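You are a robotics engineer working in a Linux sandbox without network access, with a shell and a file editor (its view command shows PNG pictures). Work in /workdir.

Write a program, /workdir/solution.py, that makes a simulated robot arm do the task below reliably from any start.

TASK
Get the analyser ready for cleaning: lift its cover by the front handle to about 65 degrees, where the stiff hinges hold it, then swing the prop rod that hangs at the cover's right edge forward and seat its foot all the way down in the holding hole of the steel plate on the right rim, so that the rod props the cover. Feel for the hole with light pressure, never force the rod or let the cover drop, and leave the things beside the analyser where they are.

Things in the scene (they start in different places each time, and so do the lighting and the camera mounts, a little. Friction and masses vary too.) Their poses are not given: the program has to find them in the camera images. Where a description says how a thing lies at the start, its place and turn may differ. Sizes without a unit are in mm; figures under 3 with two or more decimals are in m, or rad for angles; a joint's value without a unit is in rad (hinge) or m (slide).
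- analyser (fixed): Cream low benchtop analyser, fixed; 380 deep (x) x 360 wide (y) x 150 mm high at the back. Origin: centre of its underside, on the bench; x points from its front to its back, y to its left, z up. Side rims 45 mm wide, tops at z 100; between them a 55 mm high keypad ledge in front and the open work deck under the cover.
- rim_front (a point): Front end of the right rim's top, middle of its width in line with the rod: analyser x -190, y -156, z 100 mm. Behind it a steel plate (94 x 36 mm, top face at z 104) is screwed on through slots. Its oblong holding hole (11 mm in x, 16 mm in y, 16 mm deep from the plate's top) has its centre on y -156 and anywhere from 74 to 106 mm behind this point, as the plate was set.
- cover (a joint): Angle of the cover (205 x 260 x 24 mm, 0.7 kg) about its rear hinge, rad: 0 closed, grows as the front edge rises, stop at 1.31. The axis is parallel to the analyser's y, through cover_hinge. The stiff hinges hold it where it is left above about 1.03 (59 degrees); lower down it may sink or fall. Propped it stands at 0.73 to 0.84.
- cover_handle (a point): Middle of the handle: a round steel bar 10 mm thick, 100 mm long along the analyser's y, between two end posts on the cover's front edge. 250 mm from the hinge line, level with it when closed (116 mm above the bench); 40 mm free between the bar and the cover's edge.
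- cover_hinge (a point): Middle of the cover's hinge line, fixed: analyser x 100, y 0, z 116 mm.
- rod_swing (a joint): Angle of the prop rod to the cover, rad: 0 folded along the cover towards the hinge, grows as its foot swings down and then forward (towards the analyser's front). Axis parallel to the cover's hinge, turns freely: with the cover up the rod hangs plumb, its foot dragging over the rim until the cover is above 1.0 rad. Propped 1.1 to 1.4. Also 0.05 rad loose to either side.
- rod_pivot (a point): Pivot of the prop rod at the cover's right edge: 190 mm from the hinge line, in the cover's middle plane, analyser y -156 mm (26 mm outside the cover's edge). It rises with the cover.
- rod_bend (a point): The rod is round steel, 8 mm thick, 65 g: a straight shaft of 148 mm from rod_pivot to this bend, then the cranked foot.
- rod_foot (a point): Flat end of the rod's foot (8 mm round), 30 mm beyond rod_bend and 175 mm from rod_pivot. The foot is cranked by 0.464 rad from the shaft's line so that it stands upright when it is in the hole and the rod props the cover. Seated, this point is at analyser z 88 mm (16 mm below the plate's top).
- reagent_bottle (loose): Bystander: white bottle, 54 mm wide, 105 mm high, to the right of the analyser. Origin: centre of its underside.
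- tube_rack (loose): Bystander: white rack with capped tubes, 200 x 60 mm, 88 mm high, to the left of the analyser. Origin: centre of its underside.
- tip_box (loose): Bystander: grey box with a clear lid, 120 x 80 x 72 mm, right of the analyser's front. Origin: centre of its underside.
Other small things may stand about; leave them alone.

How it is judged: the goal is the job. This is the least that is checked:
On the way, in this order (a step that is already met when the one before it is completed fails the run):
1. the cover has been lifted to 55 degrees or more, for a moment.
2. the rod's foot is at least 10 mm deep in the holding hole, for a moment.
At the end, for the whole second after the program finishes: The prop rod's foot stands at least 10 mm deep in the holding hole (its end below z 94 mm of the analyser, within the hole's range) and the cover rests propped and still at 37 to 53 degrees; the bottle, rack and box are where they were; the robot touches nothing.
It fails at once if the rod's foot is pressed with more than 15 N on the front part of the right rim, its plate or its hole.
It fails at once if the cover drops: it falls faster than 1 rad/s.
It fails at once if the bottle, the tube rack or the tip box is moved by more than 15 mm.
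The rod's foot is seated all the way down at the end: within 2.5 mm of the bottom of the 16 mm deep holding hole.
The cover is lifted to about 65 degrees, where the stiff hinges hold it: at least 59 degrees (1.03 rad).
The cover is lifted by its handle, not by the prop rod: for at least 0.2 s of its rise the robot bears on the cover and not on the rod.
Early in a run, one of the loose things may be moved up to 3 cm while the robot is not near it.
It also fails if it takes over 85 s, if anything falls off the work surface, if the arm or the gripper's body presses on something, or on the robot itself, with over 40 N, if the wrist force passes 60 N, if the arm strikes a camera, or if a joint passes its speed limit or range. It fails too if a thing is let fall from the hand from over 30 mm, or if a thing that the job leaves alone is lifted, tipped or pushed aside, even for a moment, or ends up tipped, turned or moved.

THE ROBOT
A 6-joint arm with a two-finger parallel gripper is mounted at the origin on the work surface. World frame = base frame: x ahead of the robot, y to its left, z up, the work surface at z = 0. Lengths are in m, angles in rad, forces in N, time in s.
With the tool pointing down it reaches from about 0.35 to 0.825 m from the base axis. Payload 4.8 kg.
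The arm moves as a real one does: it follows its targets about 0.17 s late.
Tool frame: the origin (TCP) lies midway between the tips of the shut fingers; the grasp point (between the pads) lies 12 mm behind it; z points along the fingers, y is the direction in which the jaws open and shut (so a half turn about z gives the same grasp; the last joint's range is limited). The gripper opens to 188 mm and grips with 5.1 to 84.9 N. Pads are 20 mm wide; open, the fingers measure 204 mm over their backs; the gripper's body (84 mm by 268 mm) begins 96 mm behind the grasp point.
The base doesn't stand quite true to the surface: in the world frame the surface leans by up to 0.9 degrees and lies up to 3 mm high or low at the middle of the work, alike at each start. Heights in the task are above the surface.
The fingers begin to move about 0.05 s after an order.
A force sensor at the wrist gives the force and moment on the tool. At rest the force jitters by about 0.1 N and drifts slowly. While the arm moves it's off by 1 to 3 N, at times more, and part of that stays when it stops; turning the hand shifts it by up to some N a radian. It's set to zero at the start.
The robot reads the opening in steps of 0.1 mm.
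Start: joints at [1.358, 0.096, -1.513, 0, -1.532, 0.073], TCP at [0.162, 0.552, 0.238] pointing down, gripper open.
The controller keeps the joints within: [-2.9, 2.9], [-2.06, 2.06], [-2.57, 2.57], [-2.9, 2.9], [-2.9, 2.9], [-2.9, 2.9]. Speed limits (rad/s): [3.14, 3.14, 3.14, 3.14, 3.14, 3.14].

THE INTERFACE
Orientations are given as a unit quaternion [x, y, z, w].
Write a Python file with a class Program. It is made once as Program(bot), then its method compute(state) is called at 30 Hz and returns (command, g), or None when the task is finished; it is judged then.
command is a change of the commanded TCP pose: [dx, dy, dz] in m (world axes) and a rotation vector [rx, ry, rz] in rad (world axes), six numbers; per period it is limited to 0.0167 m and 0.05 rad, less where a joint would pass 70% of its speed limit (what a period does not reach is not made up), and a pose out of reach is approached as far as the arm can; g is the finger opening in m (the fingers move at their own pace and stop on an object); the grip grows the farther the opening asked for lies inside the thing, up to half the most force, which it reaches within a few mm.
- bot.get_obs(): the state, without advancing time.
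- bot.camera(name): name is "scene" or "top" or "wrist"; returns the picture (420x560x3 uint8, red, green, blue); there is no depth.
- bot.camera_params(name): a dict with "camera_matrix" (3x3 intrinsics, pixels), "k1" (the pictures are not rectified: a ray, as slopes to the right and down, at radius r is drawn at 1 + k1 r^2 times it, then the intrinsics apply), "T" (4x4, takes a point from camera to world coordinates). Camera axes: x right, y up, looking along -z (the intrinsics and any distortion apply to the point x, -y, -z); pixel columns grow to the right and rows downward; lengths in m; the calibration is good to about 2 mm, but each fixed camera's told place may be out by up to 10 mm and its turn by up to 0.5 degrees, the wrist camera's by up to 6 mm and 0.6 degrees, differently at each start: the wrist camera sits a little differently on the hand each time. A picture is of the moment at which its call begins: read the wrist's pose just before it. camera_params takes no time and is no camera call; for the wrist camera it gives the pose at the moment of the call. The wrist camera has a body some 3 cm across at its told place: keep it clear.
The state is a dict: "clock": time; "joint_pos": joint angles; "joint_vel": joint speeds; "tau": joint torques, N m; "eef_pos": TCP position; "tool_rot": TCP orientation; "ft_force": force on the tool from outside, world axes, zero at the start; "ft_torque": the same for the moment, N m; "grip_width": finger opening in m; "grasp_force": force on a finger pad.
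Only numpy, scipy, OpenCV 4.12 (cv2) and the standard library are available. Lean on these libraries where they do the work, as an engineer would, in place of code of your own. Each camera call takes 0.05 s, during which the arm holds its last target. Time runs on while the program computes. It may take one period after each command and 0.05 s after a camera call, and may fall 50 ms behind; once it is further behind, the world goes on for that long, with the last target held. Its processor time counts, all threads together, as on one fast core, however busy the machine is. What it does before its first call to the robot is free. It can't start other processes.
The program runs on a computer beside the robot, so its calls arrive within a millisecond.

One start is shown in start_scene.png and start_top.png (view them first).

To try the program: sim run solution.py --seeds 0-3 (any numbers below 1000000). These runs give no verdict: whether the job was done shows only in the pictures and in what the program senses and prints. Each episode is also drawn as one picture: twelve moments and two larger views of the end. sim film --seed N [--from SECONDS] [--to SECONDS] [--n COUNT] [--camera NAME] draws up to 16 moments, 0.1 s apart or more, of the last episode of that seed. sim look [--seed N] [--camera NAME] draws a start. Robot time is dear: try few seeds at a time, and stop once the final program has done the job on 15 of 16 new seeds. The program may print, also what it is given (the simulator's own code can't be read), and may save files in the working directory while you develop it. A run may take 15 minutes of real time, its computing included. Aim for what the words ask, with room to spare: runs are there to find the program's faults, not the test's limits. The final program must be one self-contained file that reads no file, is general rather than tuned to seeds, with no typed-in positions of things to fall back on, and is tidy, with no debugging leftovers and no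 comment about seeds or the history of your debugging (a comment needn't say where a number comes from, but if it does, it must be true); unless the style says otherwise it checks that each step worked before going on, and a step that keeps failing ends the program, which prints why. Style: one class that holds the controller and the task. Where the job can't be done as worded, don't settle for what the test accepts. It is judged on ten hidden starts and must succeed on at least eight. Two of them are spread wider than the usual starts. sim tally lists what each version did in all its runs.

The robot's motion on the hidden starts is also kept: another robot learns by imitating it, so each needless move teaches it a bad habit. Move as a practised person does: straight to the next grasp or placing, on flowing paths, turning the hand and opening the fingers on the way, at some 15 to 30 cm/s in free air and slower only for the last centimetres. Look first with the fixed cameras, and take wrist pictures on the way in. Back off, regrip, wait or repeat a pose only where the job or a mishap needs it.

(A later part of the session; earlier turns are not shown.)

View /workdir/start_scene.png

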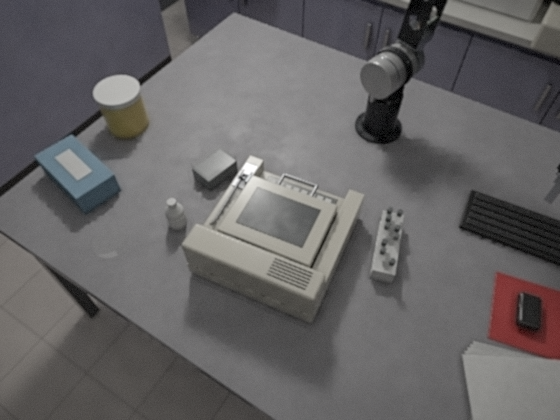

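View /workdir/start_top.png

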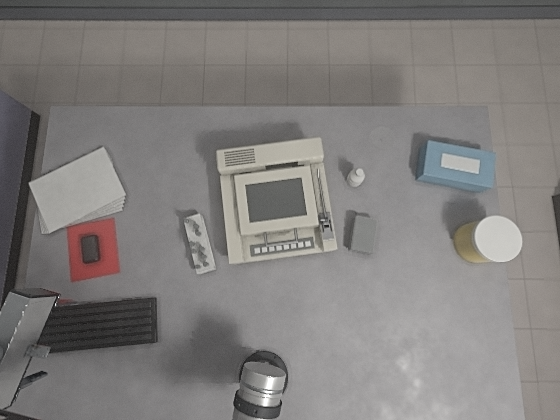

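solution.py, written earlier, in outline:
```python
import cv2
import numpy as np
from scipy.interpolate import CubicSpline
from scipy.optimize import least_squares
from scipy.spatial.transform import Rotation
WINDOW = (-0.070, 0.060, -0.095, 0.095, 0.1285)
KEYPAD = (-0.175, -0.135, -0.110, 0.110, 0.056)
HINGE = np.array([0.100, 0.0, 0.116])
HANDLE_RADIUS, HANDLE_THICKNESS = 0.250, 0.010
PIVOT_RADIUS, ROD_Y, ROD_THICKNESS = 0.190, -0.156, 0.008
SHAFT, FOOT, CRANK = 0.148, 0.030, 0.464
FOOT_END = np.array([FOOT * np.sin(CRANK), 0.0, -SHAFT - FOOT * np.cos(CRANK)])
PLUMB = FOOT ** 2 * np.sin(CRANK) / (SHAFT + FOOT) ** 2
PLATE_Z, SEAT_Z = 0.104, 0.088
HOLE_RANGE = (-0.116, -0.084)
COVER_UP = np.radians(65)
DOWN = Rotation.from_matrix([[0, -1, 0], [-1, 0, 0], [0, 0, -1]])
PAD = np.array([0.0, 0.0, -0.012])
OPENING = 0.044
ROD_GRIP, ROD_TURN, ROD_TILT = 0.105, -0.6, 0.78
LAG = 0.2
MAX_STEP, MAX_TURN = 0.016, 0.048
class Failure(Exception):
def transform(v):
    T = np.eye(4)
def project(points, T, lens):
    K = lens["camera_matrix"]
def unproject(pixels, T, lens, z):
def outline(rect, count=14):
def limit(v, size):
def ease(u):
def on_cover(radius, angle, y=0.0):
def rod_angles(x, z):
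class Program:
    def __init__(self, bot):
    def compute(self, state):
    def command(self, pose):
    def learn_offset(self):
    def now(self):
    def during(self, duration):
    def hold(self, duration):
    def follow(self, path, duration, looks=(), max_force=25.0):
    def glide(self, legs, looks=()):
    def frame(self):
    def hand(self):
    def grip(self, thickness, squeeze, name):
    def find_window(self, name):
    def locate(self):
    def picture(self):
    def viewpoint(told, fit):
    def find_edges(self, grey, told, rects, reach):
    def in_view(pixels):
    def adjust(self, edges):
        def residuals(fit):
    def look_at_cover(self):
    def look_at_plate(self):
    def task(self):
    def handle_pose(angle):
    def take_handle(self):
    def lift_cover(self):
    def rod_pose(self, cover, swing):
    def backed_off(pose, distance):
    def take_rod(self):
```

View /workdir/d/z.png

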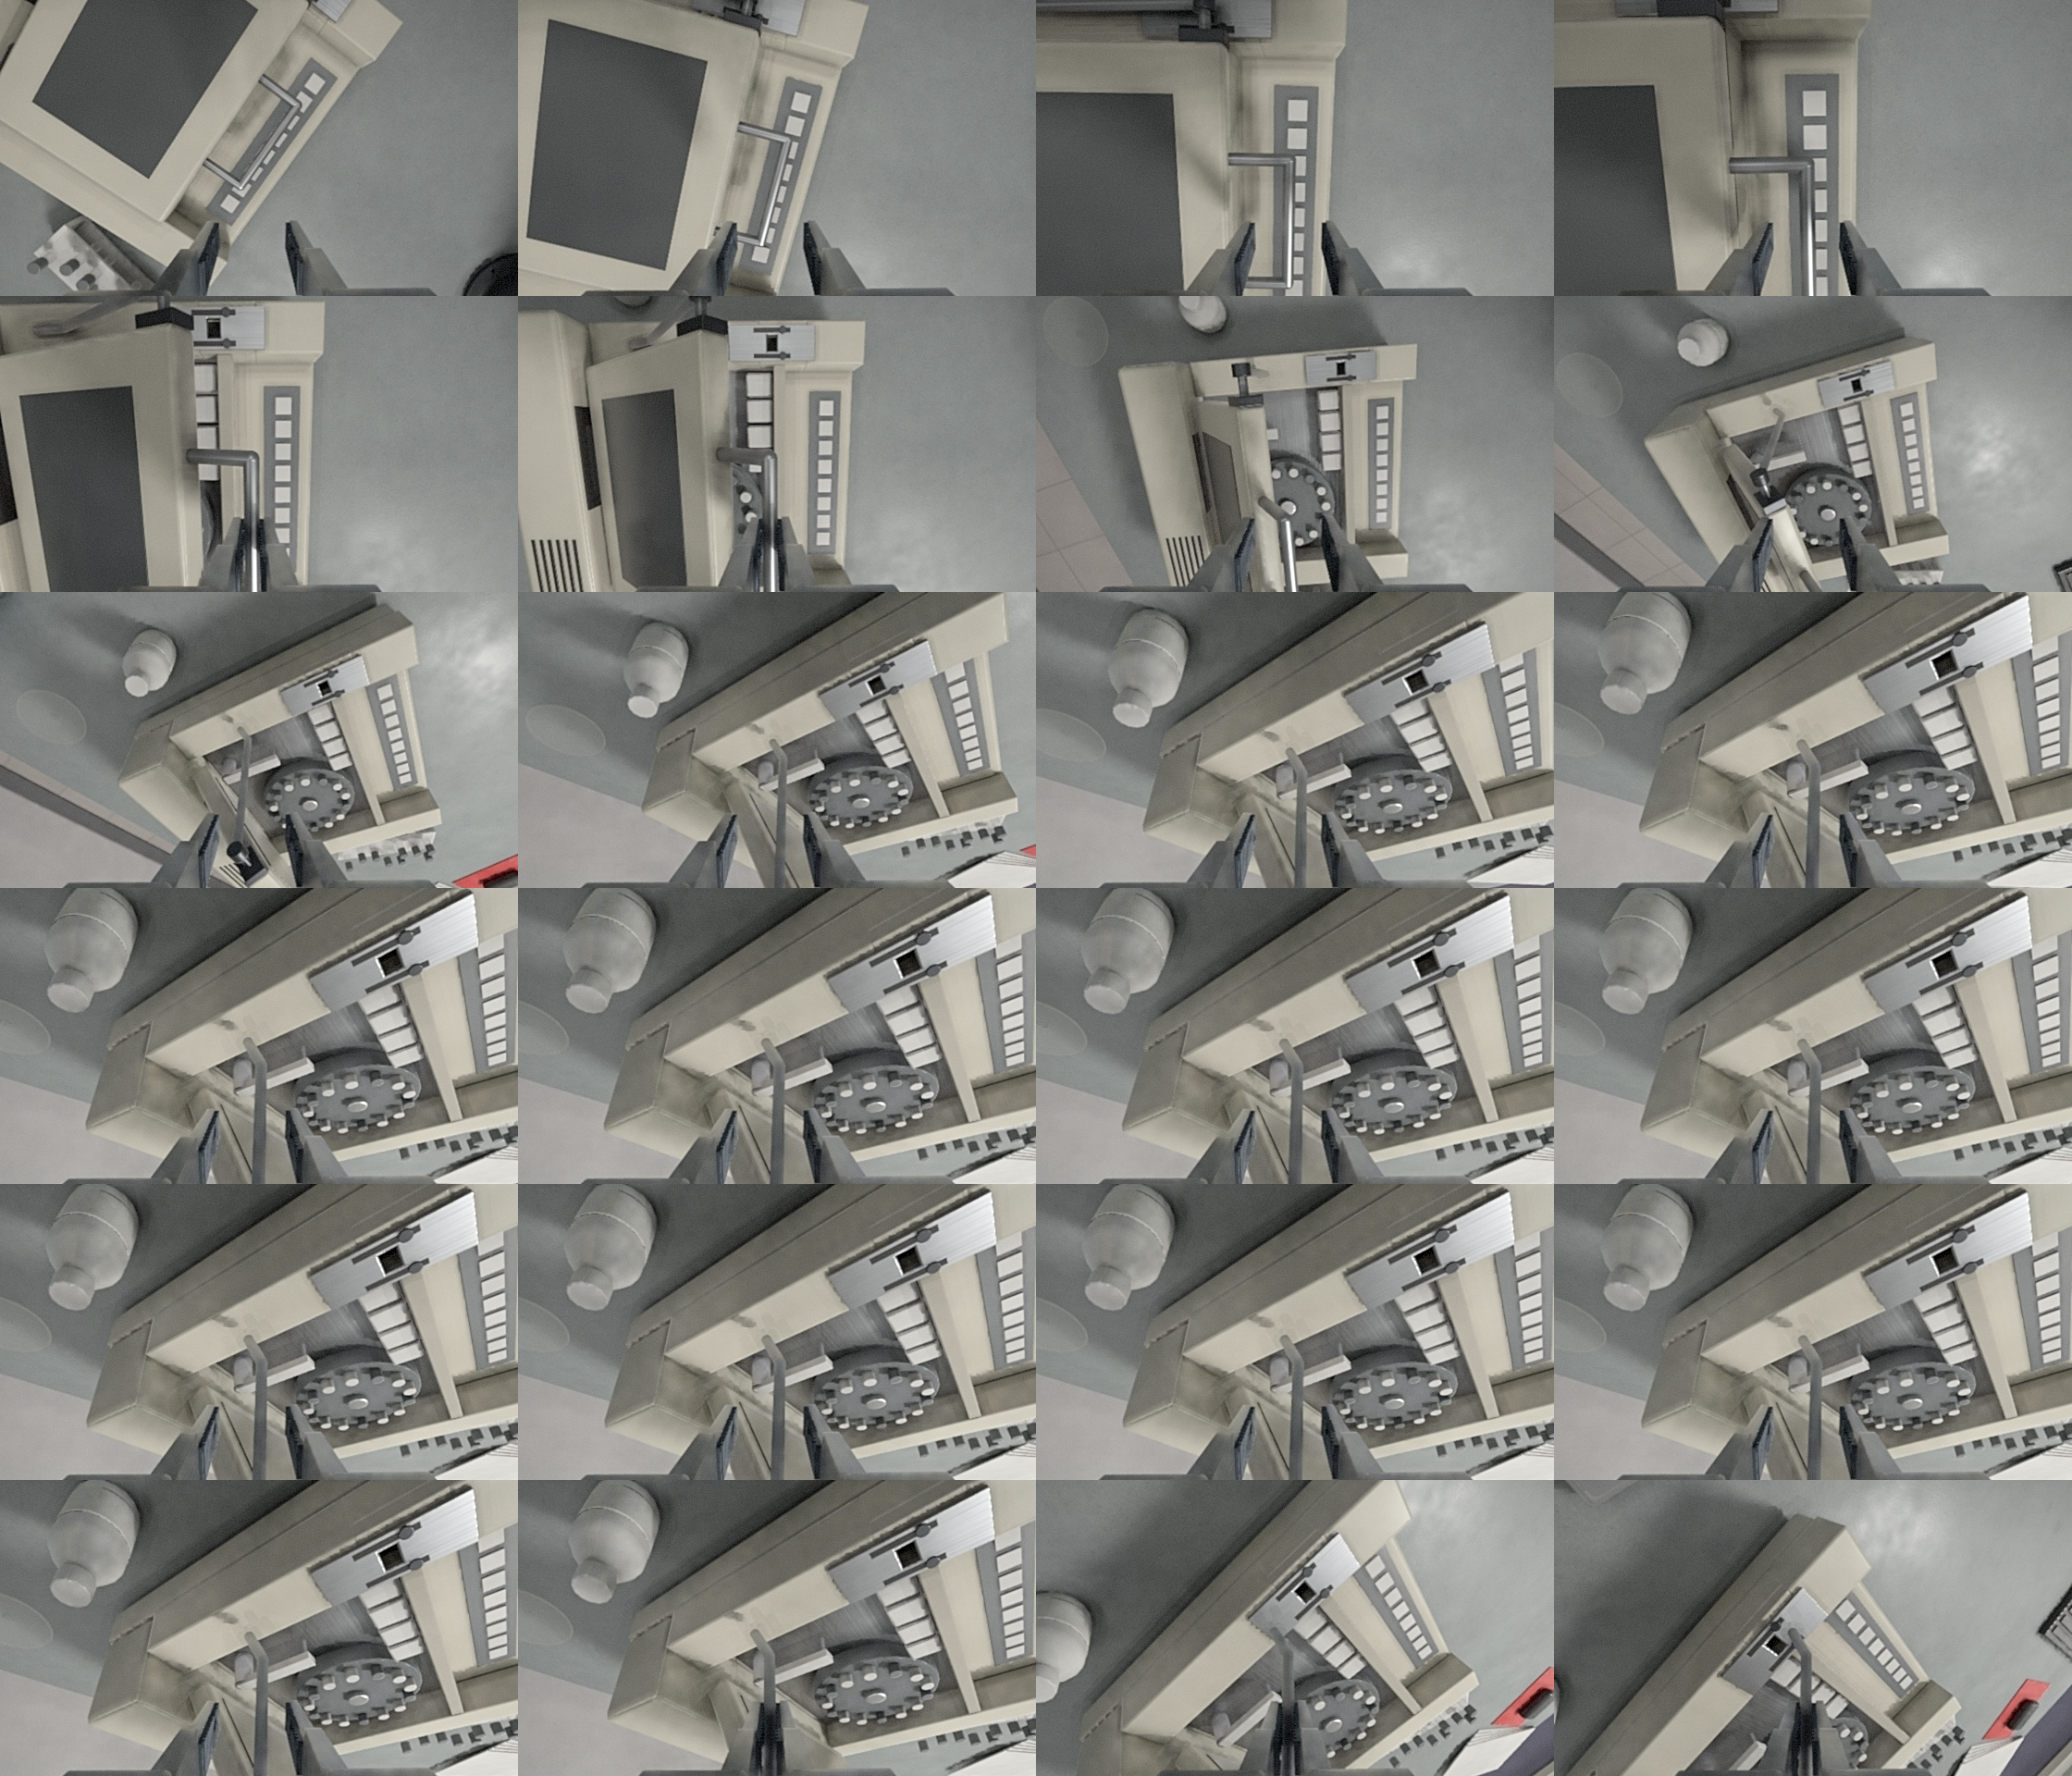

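```bash
cd /workdir; cat > off.py <<'E'
import sys,pickle; from solution import *
np.set_printoptions(precision=1,suppress=True,linewidth=220,floatmode='fixed')
d=pickle.load(open('d/r0.pkl','rb'));W=[p for p in d['pics'] if p[0]=='wrist']
class B:
    i=0
    def get_obs(s): return W[s.i][1]
    def camera_params(s,n): return W[s.i][2]
    def camera(s,n): return W[s.i][3]
b=B();p=Program(b);p.rough=d['rough']
for b.i in range(4): p.look_at_cover();print(p.fit*1e3,p.agreeing)
for b.i in (5,7,8,9,10,20):
    g,t=p.picture();p.edges.append(p.find_edges(g,t,[KEYPAD],4));p.adjust(p.edges);print(b.i,p.fit*1e3,p.agreeing)
for t,P,u,n in p.edges: r=((project(P,p.viewpoint(t,p.fit),p.lens)-u)*n).sum(1);print(len(r),(abs(r)>.6).sum(),'%.2f'%np.median(abs(r)))
o=[];o2=[]
for b.i in (4,5,7,8,9,10,20,22,23):
    g,t=p.picture();X,Y=np.meshgrid(np.arange(-.15,-.03,.0002),np.arange(-.186,-.126,.0002))
    u=project(np.c_[X.ravel(),Y.ravel(),X.ravel()*0+.104],p.viewpoint(t,p.fit),p.lens).reshape(*X.shape,2).astype(np.float32)
    im=cv2.remap(W[b.i][3],u,None,cv2.INTER_CUBIC);im[150,::5]=im[::5,::50]=(255,0,0);o.append(im)
for b.i in (20,21,23):
    g,t=p.picture();h,r=p.hand();rr=r*(Rotation.from_euler('YZX',[0,ROD_TURN,ROD_TILT])*DOWN).inv()
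    P=h+rr.apply(np.array([[0,0,-.105],[0,0,-SHAFT],FOOT_END])+[0,0,.105]);print(P[-1]*1e3,rr.as_rotvec()*1e3)
    u=project(P,p.viewpoint(t,p.fit),p.lens);im=cv2.resize(W[b.i][3][140:260,215:335],None,fx=5,fy=5,interpolation=cv2.INTER_CUBIC)
    cv2.polylines(im,[((u-[215,140]+.5)*5).astype(np.int32)],0,(255,0,0));o2.append(im)
cv2.imwrite('d/z.png',np.vstack([np.hstack(o[i:i+3]) for i in(0,3,6)]+[np.hstack(o2)])[...,::-1])
E
python3 off.py
```

View /workdir/d/z.png

View /workdir/pics/film_14_0.png

```text
[-0.7  2.7 -0.4  5.7 -3.7 10.8  0.4  0.9  0.9  2.7 -2.3 -6.2] 74
[ 1.8  2.3 -0.7  1.2  3.0  9.7 -4.7  3.0  2.1  1.0 -9.4 -9.0] 148
[  1.9   0.9  -1.0  -0.8   1.0   5.0  -4.1   3.1   1.7   2.3  -7.7 -13.7] 191
[ 2.0  2.2 -0.6  2.4 -1.5  8.6 -3.5  2.9  1.8  1.0 -6.1 -9.9] 224
5 [  2.0   1.8  -0.8   2.4  -0.7   7.7  -3.7   3.2   1.8   1.1  -6.7 -11.2] 256
7 [  1.9   2.1  -4.7   3.5  -0.5   8.6  -3.7   4.1  -2.1   0.7  -6.7 -10.4] 297
8 [ 1.2  3.7  0.0  3.7 -1.3 14.8 -3.0  3.1  2.4 -2.1 -6.8 -3.3] 321
9 [ 1.4  3.3 -2.0  2.7 -0.7 13.7 -3.4  3.4  0.5 -1.2 -7.3 -4.3] 348
10 [ 1.6  2.8 -2.4  2.3 -0.6 11.7 -3.4  3.5  0.0 -0.3 -6.9 -6.4] 370
20 [ 1.7  2.5 -1.9  2.1 -1.3 10.1 -3.2  3.4  0.5  0.0 -6.1 -7.9] 378
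75 0 0.12
76 3 0.16
44 4 0.13
38 2 0.16
32 0 0.11
43 14 0.38
48 16 0.25
33 4 0.19
33 11 0.50
17 7 0.49
[  30.5 -157.3  111.8] [ 2.2 16.8 -1.4]
[  30.5 -157.8  115.4] [-0.5 12.2 -0.2]
[ -99.9 -157.9  115.9] [ -0.6 582.7  -2.4]
```

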